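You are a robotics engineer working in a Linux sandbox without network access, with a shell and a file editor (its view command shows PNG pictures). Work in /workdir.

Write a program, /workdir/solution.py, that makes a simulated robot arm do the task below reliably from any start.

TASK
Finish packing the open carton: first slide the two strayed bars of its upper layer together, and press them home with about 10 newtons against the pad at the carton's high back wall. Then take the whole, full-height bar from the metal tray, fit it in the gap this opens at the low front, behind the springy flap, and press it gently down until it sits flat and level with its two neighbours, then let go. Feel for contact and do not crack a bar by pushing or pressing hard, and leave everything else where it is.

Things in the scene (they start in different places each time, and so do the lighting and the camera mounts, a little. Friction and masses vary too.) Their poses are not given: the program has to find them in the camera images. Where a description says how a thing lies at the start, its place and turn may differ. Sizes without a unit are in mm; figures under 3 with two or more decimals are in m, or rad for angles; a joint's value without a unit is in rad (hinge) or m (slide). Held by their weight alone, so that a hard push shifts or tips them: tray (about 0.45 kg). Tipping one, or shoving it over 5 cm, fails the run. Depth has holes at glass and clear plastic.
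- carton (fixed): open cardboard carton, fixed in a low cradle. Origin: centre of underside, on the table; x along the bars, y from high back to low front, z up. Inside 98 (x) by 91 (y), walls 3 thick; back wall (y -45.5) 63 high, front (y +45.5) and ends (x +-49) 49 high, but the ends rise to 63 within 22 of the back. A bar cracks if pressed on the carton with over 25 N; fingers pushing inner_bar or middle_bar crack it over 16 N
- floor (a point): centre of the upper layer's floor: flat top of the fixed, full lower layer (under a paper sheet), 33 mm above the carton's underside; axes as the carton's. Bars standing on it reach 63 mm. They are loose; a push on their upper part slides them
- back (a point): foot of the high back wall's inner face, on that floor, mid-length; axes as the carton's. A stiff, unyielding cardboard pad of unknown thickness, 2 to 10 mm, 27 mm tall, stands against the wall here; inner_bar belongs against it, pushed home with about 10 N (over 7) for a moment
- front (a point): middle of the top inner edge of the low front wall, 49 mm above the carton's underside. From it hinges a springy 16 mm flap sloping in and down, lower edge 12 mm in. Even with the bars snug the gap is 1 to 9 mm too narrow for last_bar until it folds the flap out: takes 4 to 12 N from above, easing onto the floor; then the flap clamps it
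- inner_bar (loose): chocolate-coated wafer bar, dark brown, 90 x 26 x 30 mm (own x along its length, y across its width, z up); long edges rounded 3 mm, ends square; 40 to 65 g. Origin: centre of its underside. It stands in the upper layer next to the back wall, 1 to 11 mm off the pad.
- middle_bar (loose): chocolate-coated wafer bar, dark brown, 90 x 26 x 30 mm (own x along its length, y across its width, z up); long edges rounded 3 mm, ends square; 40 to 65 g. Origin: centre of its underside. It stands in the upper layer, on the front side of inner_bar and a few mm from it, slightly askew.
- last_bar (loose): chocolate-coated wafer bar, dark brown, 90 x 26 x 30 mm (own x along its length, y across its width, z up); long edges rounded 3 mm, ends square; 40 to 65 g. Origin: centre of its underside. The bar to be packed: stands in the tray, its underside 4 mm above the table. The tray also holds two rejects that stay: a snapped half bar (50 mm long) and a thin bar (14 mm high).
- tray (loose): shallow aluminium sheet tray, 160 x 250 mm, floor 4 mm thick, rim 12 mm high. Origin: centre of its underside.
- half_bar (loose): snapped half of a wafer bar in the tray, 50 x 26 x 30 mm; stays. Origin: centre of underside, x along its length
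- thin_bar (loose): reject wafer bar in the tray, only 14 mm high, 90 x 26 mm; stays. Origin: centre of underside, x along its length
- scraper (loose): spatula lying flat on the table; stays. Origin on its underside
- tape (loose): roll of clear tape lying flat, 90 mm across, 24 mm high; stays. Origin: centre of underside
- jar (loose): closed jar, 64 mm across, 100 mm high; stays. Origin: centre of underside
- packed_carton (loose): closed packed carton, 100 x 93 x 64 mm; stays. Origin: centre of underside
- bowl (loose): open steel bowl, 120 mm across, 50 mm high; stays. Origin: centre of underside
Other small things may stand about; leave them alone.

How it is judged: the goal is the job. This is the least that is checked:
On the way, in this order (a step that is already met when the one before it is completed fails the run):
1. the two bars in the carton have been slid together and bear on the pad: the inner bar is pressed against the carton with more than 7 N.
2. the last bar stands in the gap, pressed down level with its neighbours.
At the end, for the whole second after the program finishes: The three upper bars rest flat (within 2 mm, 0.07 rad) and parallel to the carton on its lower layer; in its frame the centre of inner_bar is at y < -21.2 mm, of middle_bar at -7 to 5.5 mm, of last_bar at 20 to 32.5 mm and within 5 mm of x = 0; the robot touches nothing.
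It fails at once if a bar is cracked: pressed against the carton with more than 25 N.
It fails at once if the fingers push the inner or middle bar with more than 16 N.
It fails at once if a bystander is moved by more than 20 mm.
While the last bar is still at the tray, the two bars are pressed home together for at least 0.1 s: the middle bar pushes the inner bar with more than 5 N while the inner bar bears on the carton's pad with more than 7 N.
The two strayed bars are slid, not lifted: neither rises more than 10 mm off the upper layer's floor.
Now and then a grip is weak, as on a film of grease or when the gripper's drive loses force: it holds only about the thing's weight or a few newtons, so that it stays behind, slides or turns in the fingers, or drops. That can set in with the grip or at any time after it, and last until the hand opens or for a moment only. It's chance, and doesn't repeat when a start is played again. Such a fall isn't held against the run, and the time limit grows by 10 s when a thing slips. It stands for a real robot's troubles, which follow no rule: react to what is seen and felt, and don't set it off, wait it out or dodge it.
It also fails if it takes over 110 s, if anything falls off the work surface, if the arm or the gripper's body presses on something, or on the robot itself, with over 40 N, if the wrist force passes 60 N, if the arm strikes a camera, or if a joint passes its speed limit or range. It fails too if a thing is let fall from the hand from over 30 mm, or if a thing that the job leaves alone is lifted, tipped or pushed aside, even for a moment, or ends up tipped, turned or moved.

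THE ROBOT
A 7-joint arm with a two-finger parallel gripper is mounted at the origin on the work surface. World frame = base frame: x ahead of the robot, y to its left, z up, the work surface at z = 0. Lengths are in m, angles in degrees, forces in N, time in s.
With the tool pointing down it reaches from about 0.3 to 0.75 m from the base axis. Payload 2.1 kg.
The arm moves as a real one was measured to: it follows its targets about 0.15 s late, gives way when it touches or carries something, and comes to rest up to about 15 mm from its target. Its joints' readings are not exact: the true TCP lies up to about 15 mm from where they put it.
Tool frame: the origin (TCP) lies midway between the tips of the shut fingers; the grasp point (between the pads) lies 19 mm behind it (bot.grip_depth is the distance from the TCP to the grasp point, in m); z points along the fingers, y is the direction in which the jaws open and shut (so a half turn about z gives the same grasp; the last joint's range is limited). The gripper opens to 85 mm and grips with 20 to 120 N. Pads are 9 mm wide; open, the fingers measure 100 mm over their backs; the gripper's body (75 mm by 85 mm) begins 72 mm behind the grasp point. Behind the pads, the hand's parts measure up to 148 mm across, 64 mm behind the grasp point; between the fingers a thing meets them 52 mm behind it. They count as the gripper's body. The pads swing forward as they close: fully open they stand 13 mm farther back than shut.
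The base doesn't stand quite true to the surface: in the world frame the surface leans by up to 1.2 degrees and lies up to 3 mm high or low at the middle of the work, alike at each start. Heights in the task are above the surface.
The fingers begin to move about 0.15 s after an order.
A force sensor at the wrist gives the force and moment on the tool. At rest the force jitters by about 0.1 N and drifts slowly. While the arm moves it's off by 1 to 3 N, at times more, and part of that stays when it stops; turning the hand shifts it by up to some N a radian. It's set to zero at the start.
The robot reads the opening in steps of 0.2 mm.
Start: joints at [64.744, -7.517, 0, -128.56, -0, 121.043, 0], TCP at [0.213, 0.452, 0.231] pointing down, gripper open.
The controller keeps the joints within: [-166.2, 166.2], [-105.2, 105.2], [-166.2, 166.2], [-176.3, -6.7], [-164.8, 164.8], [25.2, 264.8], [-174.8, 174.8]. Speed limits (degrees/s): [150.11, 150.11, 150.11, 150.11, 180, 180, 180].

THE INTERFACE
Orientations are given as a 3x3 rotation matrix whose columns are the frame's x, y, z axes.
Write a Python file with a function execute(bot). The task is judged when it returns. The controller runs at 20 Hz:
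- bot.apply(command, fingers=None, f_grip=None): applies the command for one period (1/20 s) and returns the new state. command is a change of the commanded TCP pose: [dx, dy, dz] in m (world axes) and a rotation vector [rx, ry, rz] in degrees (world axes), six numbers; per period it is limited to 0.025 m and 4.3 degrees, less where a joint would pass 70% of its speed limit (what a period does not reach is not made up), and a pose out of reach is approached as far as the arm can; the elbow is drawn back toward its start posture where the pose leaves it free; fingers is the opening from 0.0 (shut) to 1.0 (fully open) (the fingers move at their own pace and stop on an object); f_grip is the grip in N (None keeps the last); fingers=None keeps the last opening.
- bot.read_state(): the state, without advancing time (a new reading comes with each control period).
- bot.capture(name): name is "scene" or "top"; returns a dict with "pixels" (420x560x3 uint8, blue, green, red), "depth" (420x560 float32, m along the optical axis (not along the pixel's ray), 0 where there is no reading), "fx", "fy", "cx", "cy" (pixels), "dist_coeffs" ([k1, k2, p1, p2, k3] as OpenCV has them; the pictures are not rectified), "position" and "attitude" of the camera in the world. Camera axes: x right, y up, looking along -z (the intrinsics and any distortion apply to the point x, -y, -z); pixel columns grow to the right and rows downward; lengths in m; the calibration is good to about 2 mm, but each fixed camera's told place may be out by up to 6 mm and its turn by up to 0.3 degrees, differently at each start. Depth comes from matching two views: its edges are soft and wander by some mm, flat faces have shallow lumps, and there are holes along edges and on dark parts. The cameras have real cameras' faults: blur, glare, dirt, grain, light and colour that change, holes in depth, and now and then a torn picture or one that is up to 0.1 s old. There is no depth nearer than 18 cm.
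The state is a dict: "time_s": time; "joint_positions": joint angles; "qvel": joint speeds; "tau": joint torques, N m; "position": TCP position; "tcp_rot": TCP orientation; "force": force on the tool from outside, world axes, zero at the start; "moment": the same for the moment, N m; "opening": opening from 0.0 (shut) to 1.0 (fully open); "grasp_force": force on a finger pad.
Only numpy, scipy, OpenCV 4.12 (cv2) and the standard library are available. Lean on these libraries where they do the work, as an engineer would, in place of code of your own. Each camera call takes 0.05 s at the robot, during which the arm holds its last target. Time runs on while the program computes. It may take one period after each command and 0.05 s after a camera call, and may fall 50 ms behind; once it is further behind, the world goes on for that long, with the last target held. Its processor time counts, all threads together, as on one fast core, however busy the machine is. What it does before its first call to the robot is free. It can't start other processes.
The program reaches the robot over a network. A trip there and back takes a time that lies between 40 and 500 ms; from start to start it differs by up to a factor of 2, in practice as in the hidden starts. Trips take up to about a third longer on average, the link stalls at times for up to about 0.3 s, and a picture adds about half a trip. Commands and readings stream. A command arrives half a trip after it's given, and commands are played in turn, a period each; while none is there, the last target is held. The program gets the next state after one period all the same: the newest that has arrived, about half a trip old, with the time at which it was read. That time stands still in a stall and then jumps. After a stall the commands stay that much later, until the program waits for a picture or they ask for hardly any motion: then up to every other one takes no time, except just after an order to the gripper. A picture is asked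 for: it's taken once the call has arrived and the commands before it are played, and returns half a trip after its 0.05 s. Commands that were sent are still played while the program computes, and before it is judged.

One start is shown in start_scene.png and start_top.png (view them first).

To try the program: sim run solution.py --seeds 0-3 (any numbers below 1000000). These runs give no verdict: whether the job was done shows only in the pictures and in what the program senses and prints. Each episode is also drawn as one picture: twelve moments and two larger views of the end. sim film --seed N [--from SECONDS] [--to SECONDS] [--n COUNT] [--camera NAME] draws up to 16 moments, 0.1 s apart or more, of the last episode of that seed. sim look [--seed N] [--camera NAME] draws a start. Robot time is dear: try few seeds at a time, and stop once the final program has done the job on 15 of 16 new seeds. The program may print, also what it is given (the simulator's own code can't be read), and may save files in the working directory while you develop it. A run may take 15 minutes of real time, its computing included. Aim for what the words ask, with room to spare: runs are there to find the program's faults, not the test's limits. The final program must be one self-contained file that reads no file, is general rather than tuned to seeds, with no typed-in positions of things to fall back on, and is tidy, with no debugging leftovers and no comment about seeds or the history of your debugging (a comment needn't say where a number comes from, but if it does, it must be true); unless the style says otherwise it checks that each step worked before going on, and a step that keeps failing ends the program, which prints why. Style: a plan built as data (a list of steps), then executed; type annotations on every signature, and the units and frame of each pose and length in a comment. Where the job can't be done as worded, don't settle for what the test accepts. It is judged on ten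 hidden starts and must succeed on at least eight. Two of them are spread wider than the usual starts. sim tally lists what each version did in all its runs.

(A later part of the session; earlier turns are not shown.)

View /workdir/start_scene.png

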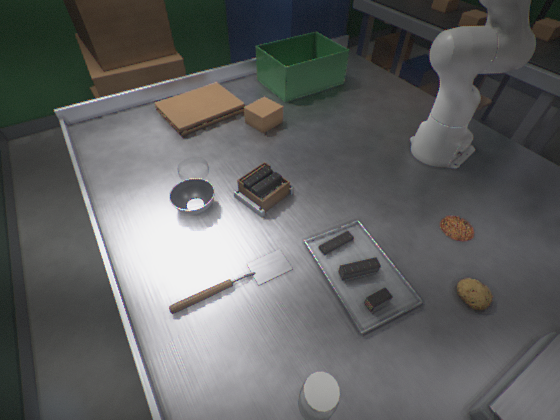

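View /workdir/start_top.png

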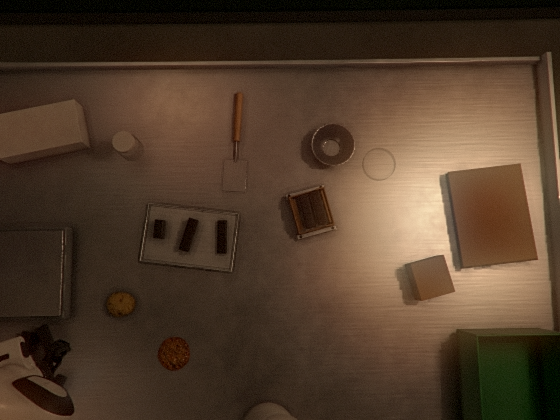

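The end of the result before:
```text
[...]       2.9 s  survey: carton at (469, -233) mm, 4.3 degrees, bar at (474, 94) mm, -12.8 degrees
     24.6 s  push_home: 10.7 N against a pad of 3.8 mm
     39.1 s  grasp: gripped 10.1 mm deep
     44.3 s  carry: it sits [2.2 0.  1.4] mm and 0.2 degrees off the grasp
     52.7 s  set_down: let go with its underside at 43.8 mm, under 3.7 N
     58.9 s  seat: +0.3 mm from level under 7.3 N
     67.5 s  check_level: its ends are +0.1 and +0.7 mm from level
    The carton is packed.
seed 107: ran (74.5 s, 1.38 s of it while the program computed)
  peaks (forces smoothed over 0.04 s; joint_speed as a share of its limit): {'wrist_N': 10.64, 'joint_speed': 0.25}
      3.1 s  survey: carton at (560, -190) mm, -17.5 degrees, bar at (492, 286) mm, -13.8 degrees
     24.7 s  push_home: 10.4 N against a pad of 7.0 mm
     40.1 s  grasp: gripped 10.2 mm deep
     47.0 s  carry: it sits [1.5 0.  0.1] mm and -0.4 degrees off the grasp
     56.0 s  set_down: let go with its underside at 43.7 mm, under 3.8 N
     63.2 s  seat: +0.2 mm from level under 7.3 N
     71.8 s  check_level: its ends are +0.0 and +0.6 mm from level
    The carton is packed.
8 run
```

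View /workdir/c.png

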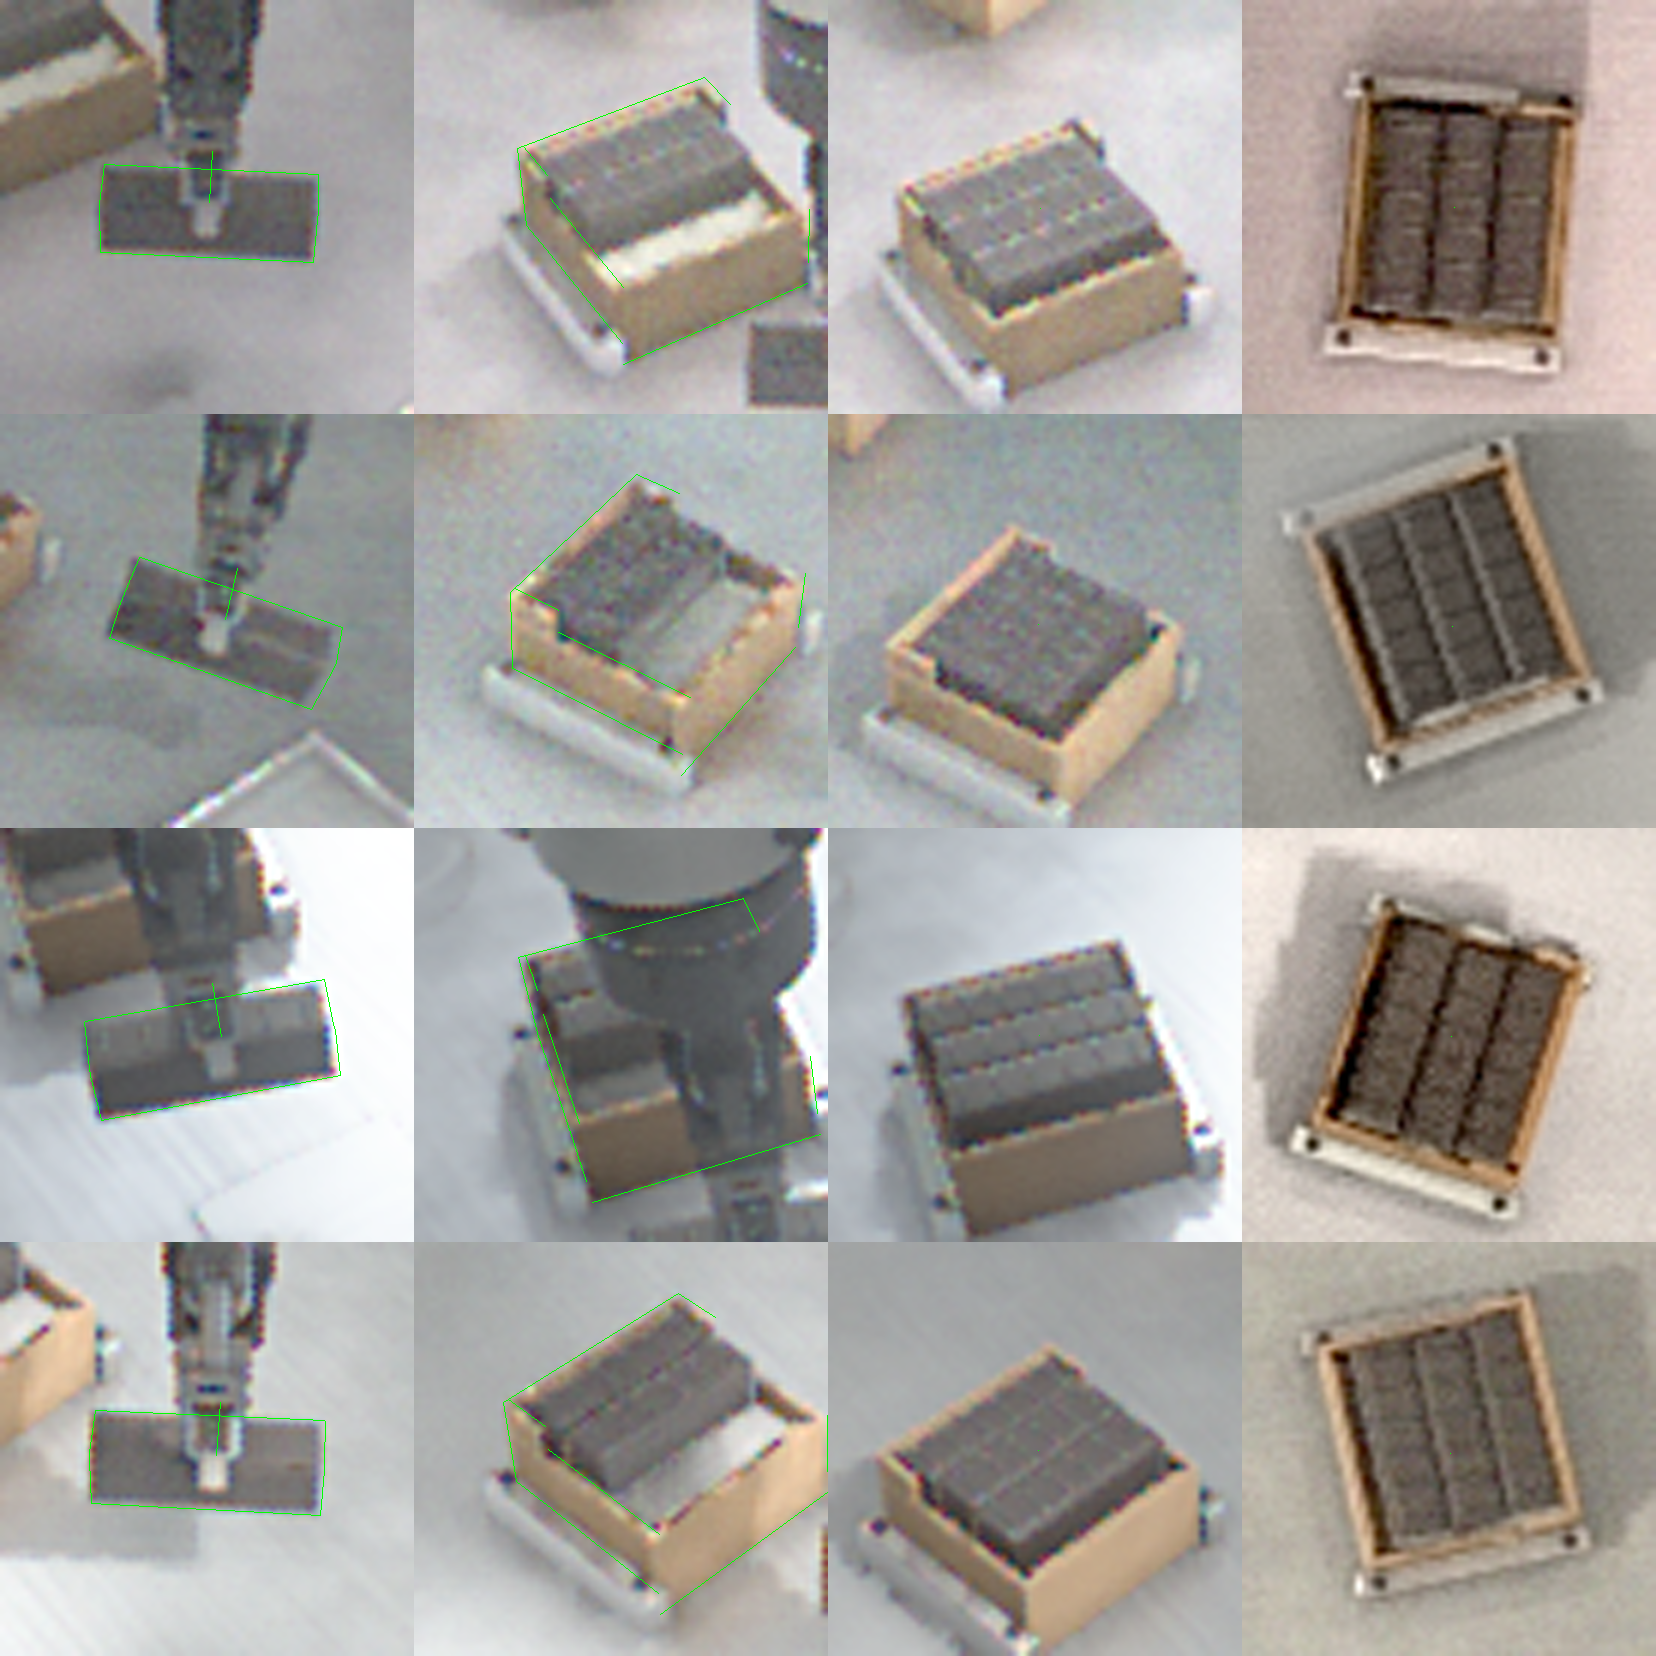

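```bash
cd /workdir; cat dev.py > inj.py; cat >> inj.py <<'E'
_f2=fit_held_bar; ONCE=[]
def fit_held_bar(*a):
    h=_f2(*a)
    if not ONCE: ONCE.append(1); return Pose(h.origin,0,30)
    return h
E
sim run inj.py --seeds 4 | grep -v feel_; awk 'length>120' solution.py; python3 -m pyflakes solution.py; sed -n '1,125p' solution.py; sed -n '/^# -* the steps/,/^def survey/p' solution.py
```

```bash
cd /workdir; cp pics/film_*_103.png f.png
```

View /workdir/f.png

```text
seed 4: ran (104.0 s, 1.58 s of it while the program computed)
  peaks (forces smoothed over 0.04 s; joint_speed as a share of its limit): {'wrist_N': 10.81, 'joint_speed': 0.34}
  printed:
      2.8 s  survey: carton at (527, -207) mm, 12.6 degrees, bar at (586, 168) mm, -15.5 degrees
     24.7 s  push_home: 10.8 N against a pad of 6.2 mm
     39.8 s  grasp: gripped 10.0 mm deep
     45.6 s  carry failed: it sits [-0.1  0.   0.6] mm and 30.0 degrees off the grasp
     80.0 s  grasp: gripped 9.1 mm deep
     85.6 s  carry: it sits [0.5 0.  0.6] mm and 0.1 degrees off the grasp
     89.3 s  line_up: over the gap
     94.8 s  set_down: let go with its underside at 42.5 mm, under 3.7 N
    101.4 s  seat: -0.0 mm from level under 6.4 N
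    101.4 s  check_level: skipped for lack of time
    102.5 s  withdraw: the hand is clear
    The carton is packed.
    data/r_527_-207.pkl
seed 4 drawn, picture: /workdir/pics/film_31_4.png
1 run
"""Packs the last wafer bar into the open carton.

The cameras find the carton and the bar; the shut fingertips then feel the carton's top, front
and end, which takes out the errors of both cameras and joints. PLAN, at the end, lists the steps.

Lengths are in mm, angles in degrees and forces in N unless a comment says otherwise. Frames:
  world   the robot's base frame.
  table   the world frame tilted and raised so that the work surface is z = 0.
  carton  origin at the centre of its underside, x along the bars, y from back to front, z up.
  bar     origin at the centre of its underside, x along its length, z up.
  hand    origin between the fingertips, y along the jaws' travel, z up.
"""
from __future__ import annotations

import itertools
from dataclasses import dataclass
from typing import Any, Callable, Iterable, Iterator, Sequence

import cv2
import numpy as np
from scipy import ndimage, optimize
from scipy.spatial.transform import Rotation

Array = np.ndarray

# ---------------------------------------------------------------- given sizes (mm)
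BAR_LENGTH, BAR_WIDTH, BAR_HEIGHT, BAR_ROUNDING = 90.0, 26.0, 30.0, 3.0
INSIDE_X, INSIDE_Y, WALL = 49.0, 45.5, 3.0  # carton frame: inner faces; wall thickness
LOW_RIM, HIGH_RIM, FLOOR = 49.0, 63.0, 33.0  # carton frame: heights
HIGH_END = 22.0  # length of the raised part of the end walls
BAR_TOP = FLOOR + BAR_HEIGHT  # carton frame: top of the upper layer
TIP_HALF_X, TIP_HALF_Y = 4.5, 7.5  # hand frame: half the size of the shut fingertips
TRAY_HALF = (80.0, 125.0)  # tray: half its width and length
TRAY_FLOOR, TRAY_RIM = 4.0, 12.0  # above the table

# ---------------------------------------------------------------- overhead maps (mm, table frame)
REACH = (250.0, 800.0)  # distance from the base axis within which things are looked for
CELL = 3.0  # cell of the overhead maps
MAP_CORNER = np.array([150.0, -600.0])  # x, y of the first cell
MAP_SHAPE = (220, 400)  # cells along x and y
MAP_POINTS = np.dstack([*(CELL * np.indices(MAP_SHAPE) + MAP_CORNER[:, None, None]), np.zeros(MAP_SHAPE)])


class Failure(Exception):
    """A step did not work; the message says why."""


def require(condition: bool, complaint: str) -> None:
    """Fails the current step unless the condition holds."""
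    if not condition:
        raise Failure(complaint)


# ---------------------------------------------------------------- geometry
def turn(yaw: float, pitch: float = 0.0) -> Array:
    """Rotation by pitch about y, then by yaw about z (degrees)."""
    return Rotation.from_euler("yz", [pitch, yaw], degrees=True).as_matrix()


@dataclass(frozen=True)
class Pose:
    """A frame within the table frame."""

    origin: Array  # mm
    yaw: float  # degrees about the table's normal
    pitch: float = 0.0  # degrees about the frame's own y

    def __str__(self) -> str:
        return f"({self.origin[0]:.0f}, {self.origin[1]:.0f}) mm, {self.yaw:.1f} degrees"

    def to_table(self, points: Any) -> Array:
        """Points of this frame (mm) in the table frame."""
        return np.asarray(points, float) @ turn(self.yaw, self.pitch).T + self.origin

    def to_local(self, points: Any) -> Array:
        """Points of the table frame (mm) in this frame."""
        return (np.asarray(points, float) - self.origin) @ turn(self.yaw, self.pitch)

    def moved(self, x: float, y: float, z: float = 0.0, yaw: float = 0.0, pitch: float = 0.0) -> Pose:
        """This frame shifted (mm) and turned (degrees) along its own axes."""
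        return Pose(self.to_table([x, y, z]), self.yaw + yaw, self.pitch + pitch)


def bar_corners() -> Array:
    """Points (mm, bar frame) whose convex hull is a bar with its rounded long edges."""
    side, cut = BAR_WIDTH / 2, 0.6 * BAR_ROUNDING
    half = [(side - cut, 0), (side, cut), (side, BAR_HEIGHT - cut), (side - cut, BAR_HEIGHT)]
    return np.array([(sx * BAR_LENGTH / 2, sy * y, z) for sx in (-1, 1) for sy in (-1, 1) for y, z in half])


def fold(yaw: float) -> float:
    """The yaw (degrees) within a quarter turn of zero that gives the same grasp."""
    return (yaw + 90) % 180 - 90


def cells_within(pose: Pose, half_x: float, half_y: float) -> Array:
    """Mask of the map cells in a rectangle (half sizes in mm) about a pose."""
    return (abs(pose.to_local(MAP_POINTS)[..., :2]) < (half_x, half_y)).all(-1)


def cells_along(start: Array, end: Array, margin: float) -> Array:
    """Mask of the map cells within a margin (mm) of the way between two points (mm, table frame)."""
    dx, dy = (end - start)[:2]
    middle = Pose((start + end) / 2, np.degrees(np.arctan2(dy, dx)))
    return cells_within(middle, np.hypot(dx, dy) / 2 + margin, margin)


# ---------------------------------------------------------------- cameras
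def fill_gaps(values: Array, missing: Array) -> Array:
    """Replaces each missing pixel by the nearest one that is there."""
    nearest = ndimage.distance_transform_edt(missing, return_distances=False, return_indices=True)
    return values[tuple(nearest)]


class View:
    """Three rectified pictures of one camera, merged, with that camera's pose in the table frame."""

    def __init__(self, bot: Any, camera: str, table: tuple[Array, Array] | None = None) -> None:
        """Takes the pictures. table is the table frame from an earlier view; else it is fitted anew."""
        shots = [bot.capture(camera) for _ in range(3)]
        shot = shots[0]
        self.matrix = np.array([[shot["fx"], 0, shot["cx"]], [0, shot["fy"], shot["cy"]], [0, 0, 1]])
        rows, cols = shot["depth"].shape
        maps = cv2.initUndistortRectifyMap(
            self.matrix, np.asarray(shot["dist_coeffs"]), None, self.matrix, (cols, rows), cv2.CV_32FC1)
# ---------------------------------------------------------------- the steps
TRAVEL_HEIGHT = 135.0  # mm above the table, of the empty fingertips
CARRY_HEIGHT = LOW_RIM + 9  # mm above the table, of the carried bar's underside
PUSH_HEIGHT = LOW_RIM + 4  # mm, carton frame: fingertips that pass over the low walls
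LOOKOUT = 165.0  # mm, carton frame: y at which the camera sees the held bar against the table
EASY_REACH = 680.0  # mm from the base axis
GRIP_DEPTH = 10.0  # mm below the bar's top; shallow, as the back finger must stay above the middle bar
HOME_FORCE = 10.8  # N on the two strayed bars, of which their friction takes a little
SEAT_FORCE = 16.0  # N, the most that the last bar is pressed down with
LEVEL = 1.2  # mm by which the last bar's top may differ from its neighbours'


class Job:
    """What is known about the scene; the steps fill it in. Poses are in the table frame unless noted."""

    arm: Arm
    park: Array  # the arm's start pose, from which it hides nothing
    top: View
    scene: View
    shift: Array  # mm, from the top camera's table frame to the scene camera's
    seen: Pose  # the carton, for the scene camera
    carton: Pose  # the carton, for the arm's joint readings
    bar: Pose  # the last bar where it lies, for the scene camera
    face: float  # mm, carton frame: y of the middle bar's front face once it is home
    held: Pose  # the last bar in the hand frame

    def __init__(self, bot: Any) -> None:
        self.bot = bot

    def go(self, x: float, y: float, z: float, **how: float) -> None:
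        """Moves the fingertips to a point (mm, carton frame), with the options of Arm.move."""
        self.arm.move(self.carton.to_table([x, y, z]), **how)

    def way(self, x: float, y: float) -> Array:
        """A level direction of the carton frame, in the table frame."""
        return turn(self.carton.yaw) @ [x, y, 0]

    def where(self) -> Array:
        """The fingertips' place (mm, carton frame)."""
        return self.carton.to_local(self.arm.tip)

    def offset(self) -> Array:
        """From the scene camera's table frame to that of the joint readings (mm)."""
        return self.carton.origin - self.seen.origin


def survey(job: Job) -> str:
```

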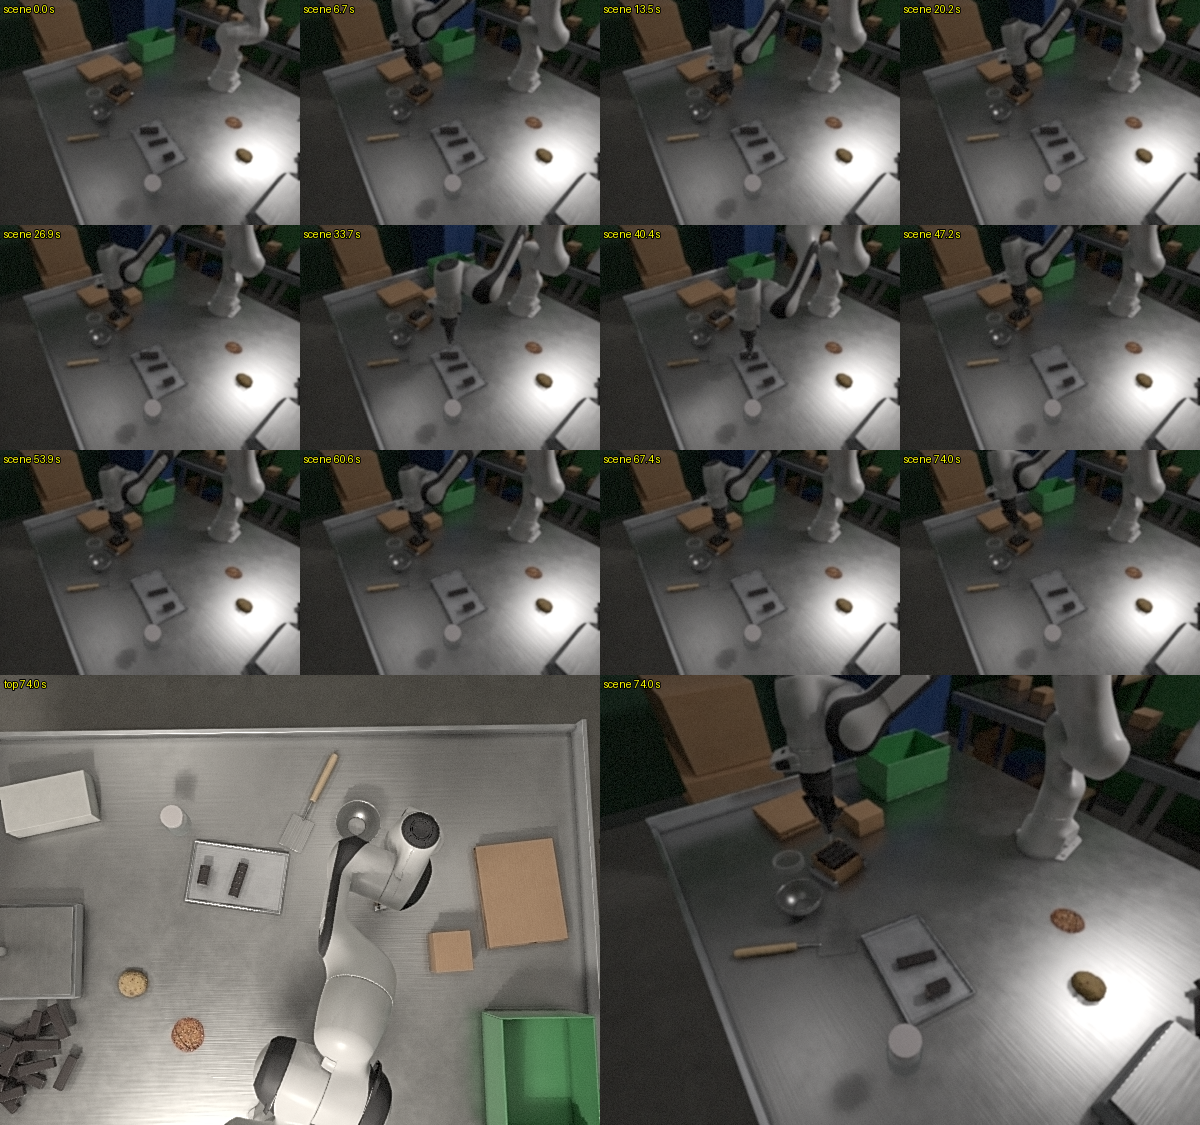

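```bash
cd /workdir; sim run solution.py --seeds 108-115 | grep -v -e feel_ -e line_up -e withdraw -e printed -e drawn; sim tally | tail -20
python3 - <<'E'
import cv2,glob,numpy as np
ims=[]
for s in range(100,116):
    im=cv2.imread(glob.glob(f'pics/film_*_{s}.png')[0])[675:,600:]; c=im[110:400,150:470]
    c=((c/np.percentile(c,99.5)).clip(0,1)**.7*255).astype(np.uint8); c=cv2.resize(c,None,fx=1.5,fy=1.5,interpolation=cv2.INTER_CUBIC); cv2.putText(c,str(s),(5,20),0,.7,(0,255,255),2); ims.append(c)
cv2.imwrite('f.png',np.vstack([np.hstack(ims[i:i+4]) for i in range(0,16,4)]))
E
```

View /workdir/f.png

```text
seed 108: ran (70.25 s, 1.23 s of it while the program computed)
  peaks (forces smoothed over 0.04 s; joint_speed as a share of its limit): {'wrist_N': 10.53, 'joint_speed': 0.28}
      2.6 s  survey: carton at (531, -163) mm, 346.7 degrees, bar at (534, 224) mm, -19.9 degrees
     24.3 s  push_home: 10.4 N against a pad of 2.4 mm
     37.9 s  grasp: gripped 9.3 mm deep
     43.2 s  carry: it sits [ 1.3  0.  -1.5] mm and -0.3 degrees off the grasp
     52.5 s  set_down: let go with its underside at 41.4 mm, under 4.2 N
     59.0 s  seat: +0.3 mm from level under 7.5 N
     67.7 s  check_level: its ends are +0.0 and +0.8 mm from level
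    The carton is packed.
seed 109: ran (77.96 s, 1.23 s of it while the program computed)
  peaks (forces smoothed over 0.04 s; joint_speed as a share of its limit): {'wrist_N': 10.65, 'joint_speed': 0.28}
      3.2 s  survey: carton at (602, -252) mm, -20.3 degrees, bar at (578, 123) mm, -11.4 degrees
     27.3 s  push_home: 10.6 N against a pad of 1.0 mm
     42.2 s  grasp: gripped 8.9 mm deep
     48.1 s  carry: it sits [ 3.9  0.  -1.1] mm and 0.2 degrees off the grasp
     58.2 s  set_down: let go with its underside at 41.2 mm, under 3.8 N
     65.8 s  seat: +0.1 mm from level under 7.2 N
     75.2 s  check_level: its ends are -0.2 and +0.6 mm from level
    The carton is packed.
seed 110: ran (70.78 s, 1.44 s of it while the program computed)
  peaks (forces smoothed over 0.04 s; joint_speed as a share of its limit): {'wrist_N': 10.79, 'joint_speed': 0.36}
      3.0 s  survey: carton at (527, -118) mm, 0.6 degrees, bar at (458, 234) mm, 45.0 degrees
     23.0 s  push_home: 10.7 N against a pad of 8.4 mm
     37.8 s  grasp: gripped 9.0 mm deep
     43.5 s  carry: it sits [ 3.1  0.  -1.3] mm and -0.8 degrees off the grasp
     53.1 s  set_down: let go with its underside at 42.3 mm, under 3.4 N
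     59.6 s  seat: +0.4 mm from level under 6.3 N
     68.0 s  check_level: its ends are +0.2 and +0.9 mm from level
    The carton is packed.
seed 111: ran (76.71 s, 1.7 s of it while the program computed)
  peaks (forces smoothed over 0.04 s; joint_speed as a share of its limit): {'wrist_N': 11.05, 'joint_speed': 0.36}
      3.6 s  survey: carton at (418, -161) mm, 7.8 degrees, bar at (426, 281) mm, -4.0 degrees
     24.9 s  push_home: 11.1 N against a pad of 4.4 mm
     41.6 s  grasp: gripped 8.8 mm deep
     48.0 s  carry: it sits [-1.1  0.  -0.5] mm and -0.2 degrees off the grasp
     57.9 s  set_down: let go with its underside at 41.8 mm, under 3.9 N
     64.5 s  seat: +0.1 mm from level under 6.2 N
     73.6 s  check_level: its ends are -0.1 and +0.5 mm from level
    The carton is packed.
seed 112: ran (71.0 s, 1.21 s of it while the program computed)
  peaks (forces smoothed over 0.04 s; joint_speed as a share of its limit): {'wrist_N': 10.85, 'joint_speed': 0.37}
      2.6 s  survey: carton at (440, -232) mm, 2.2 degrees, bar at (444, 48) mm, -13.7 degrees
     24.2 s  push_home: 10.8 N against a pad of 5.3 mm
     40.1 s  grasp: gripped 9.4 mm deep
     44.9 s  carry: it sits [3.2 0.  0. ] mm and -0.8 degrees off the grasp
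     54.2 s  set_down: let go with its underside at 42.4 mm, under 3.9 N
     60.3 s  seat: -0.0 mm from level under 5.7 N
     68.4 s  check_level: its ends are -0.2 and +0.4 mm from level
    The carton is packed.
seed 113: ran (75.63 s, 1.43 s of it while the program computed)
  peaks (forces smoothed over 0.04 s; joint_speed as a share of its limit): {'wrist_N': 10.67, 'joint_speed': 0.32}
      3.1 s  survey: carton at (629, -281) mm, -4.6 degrees, bar at (569, 73) mm, -27.4 degrees
     26.9 s  push_home: 10.5 N against a pad of 5.7 mm
     41.6 s  grasp: gripped 8.8 mm deep
     47.1 s  carry: it sits [1.3 0.  1.2] mm and -0.1 degrees off the grasp
     56.5 s  set_down: let go with its underside at 42.3 mm, under 3.8 N
     63.5 s  seat: -0.1 mm from level under 7.1 N
     73.0 s  check_level: its ends are -0.2 and +0.3 mm from level
    The carton is packed.
seed 114: ran (75.5 s, 1.48 s of it while the program computed)
  peaks (forces smoothed over 0.04 s; joint_speed as a share of its limit): {'wrist_N': 11.31, 'joint_speed': 0.36}
      3.4 s  survey: carton at (427, -88) mm, 0.1 degrees, bar at (460, 388) mm, -17.3 degrees
     24.3 s  push_home: 11.3 N against a pad of 5.6 mm
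     40.6 s  grasp: gripped 9.2 mm deep
     47.2 s  carry: it sits [-0.8  0.  -0.9] mm and -0.5 degrees off the grasp
     56.7 s  set_down: let go with its underside at 41.9 mm, under 3.9 N
     63.4 s  seat: +0.2 mm from level under 6.3 N
     72.8 s  check_level: its ends are -0.0 and +0.7 mm from level
    The carton is packed.
seed 115: ran (71.45 s, 1.52 s of it while the program computed)
  peaks (forces smoothed over 0.04 s; joint_speed as a share of its limit): {'wrist_N': 10.99, 'joint_speed': 0.37}
      3.0 s  survey: carton at (455, -81) mm, -17.1 degrees, bar at (397, 133) mm, 6.6 degrees
     24.3 s  push_home: 11.0 N against a pad of 3.1 mm
     38.6 s  grasp: gripped 9.9 mm deep
     44.5 s  carry: it sits [ 3.   0.  -0.7] mm and -0.0 degrees off the grasp
     53.5 s  set_down: let go with its underside at 42.6 mm, under 3.8 N
     59.4 s  seat: +0.3 mm from level under 5.5 N
     68.7 s  check_level: its ends are +0.0 and +0.6 mm from level
    The carton is packed.
8 run
version 1, cap.py: 6 runs, on seeds 0-5; peak wrist force 0 N, highest fall 0 mm, largest shift of a thing to be left alone 0 mm
version 2, exp.py: 2 runs, on seeds 2-3; peak wrist force 8 N, highest fall 0 mm, largest shift of a thing to be left alone 0 mm
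version 3, dev.py: 2 runs, on seeds 0-1; peak wrist force 11 N, highest fall 0 mm, largest shift of a thing to be left alone 0 mm
version 4, dev.py: 3 runs, on seeds 0-2; peak wrist force 12 N, highest fall 0 mm, largest shift of a thing to be left alone 0 mm
version 5, probe.py: 4 runs, on seeds 6-9; peak wrist force 10 N, highest fall 1 mm, largest shift of a thing to be left alone 0 mm
version 6, inj.py: 5 runs, on seeds 0,6-9; peak wrist force 17 N, highest fall 27 mm, largest shift of a thing to be left alone 0 mm
version 7, solution.py as it stands: 16 runs, on seeds 100-115; peak wrist force 11 N, highest fall 1 mm, largest shift of a thing to be left alone 0 mm
version 8, inj.py: 1 runs, on seeds 4; peak wrist force 11 N, highest fall 0 mm, largest shift of a thing to be left alone 0 mm
```

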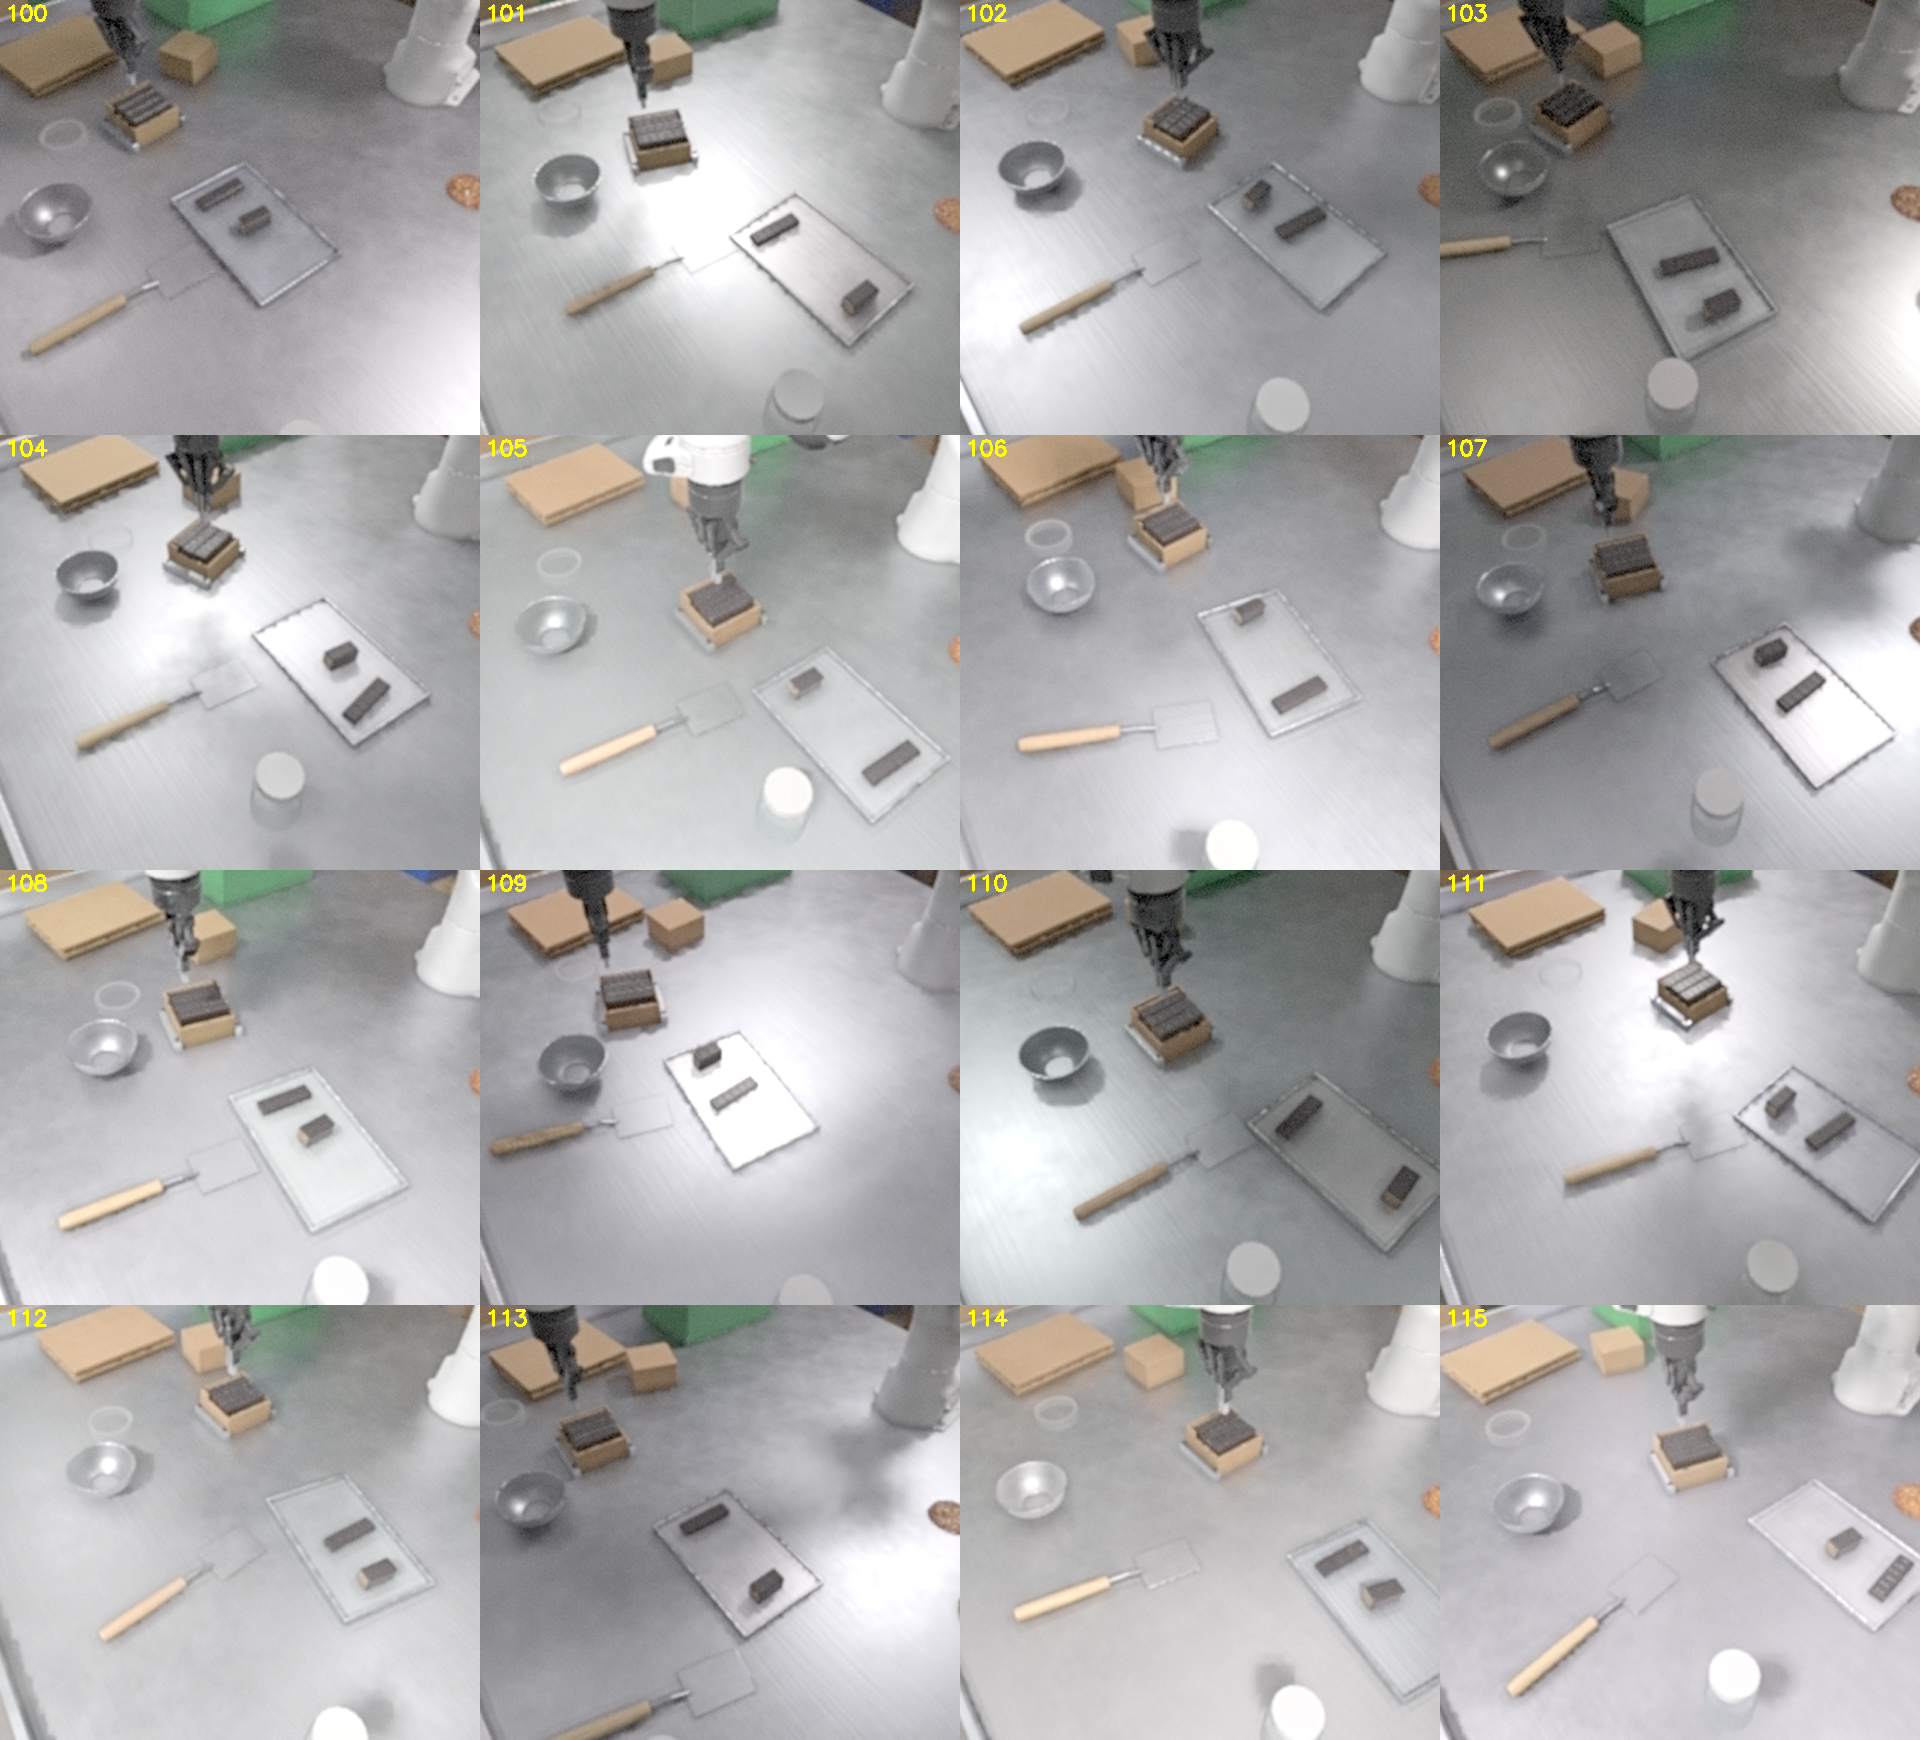

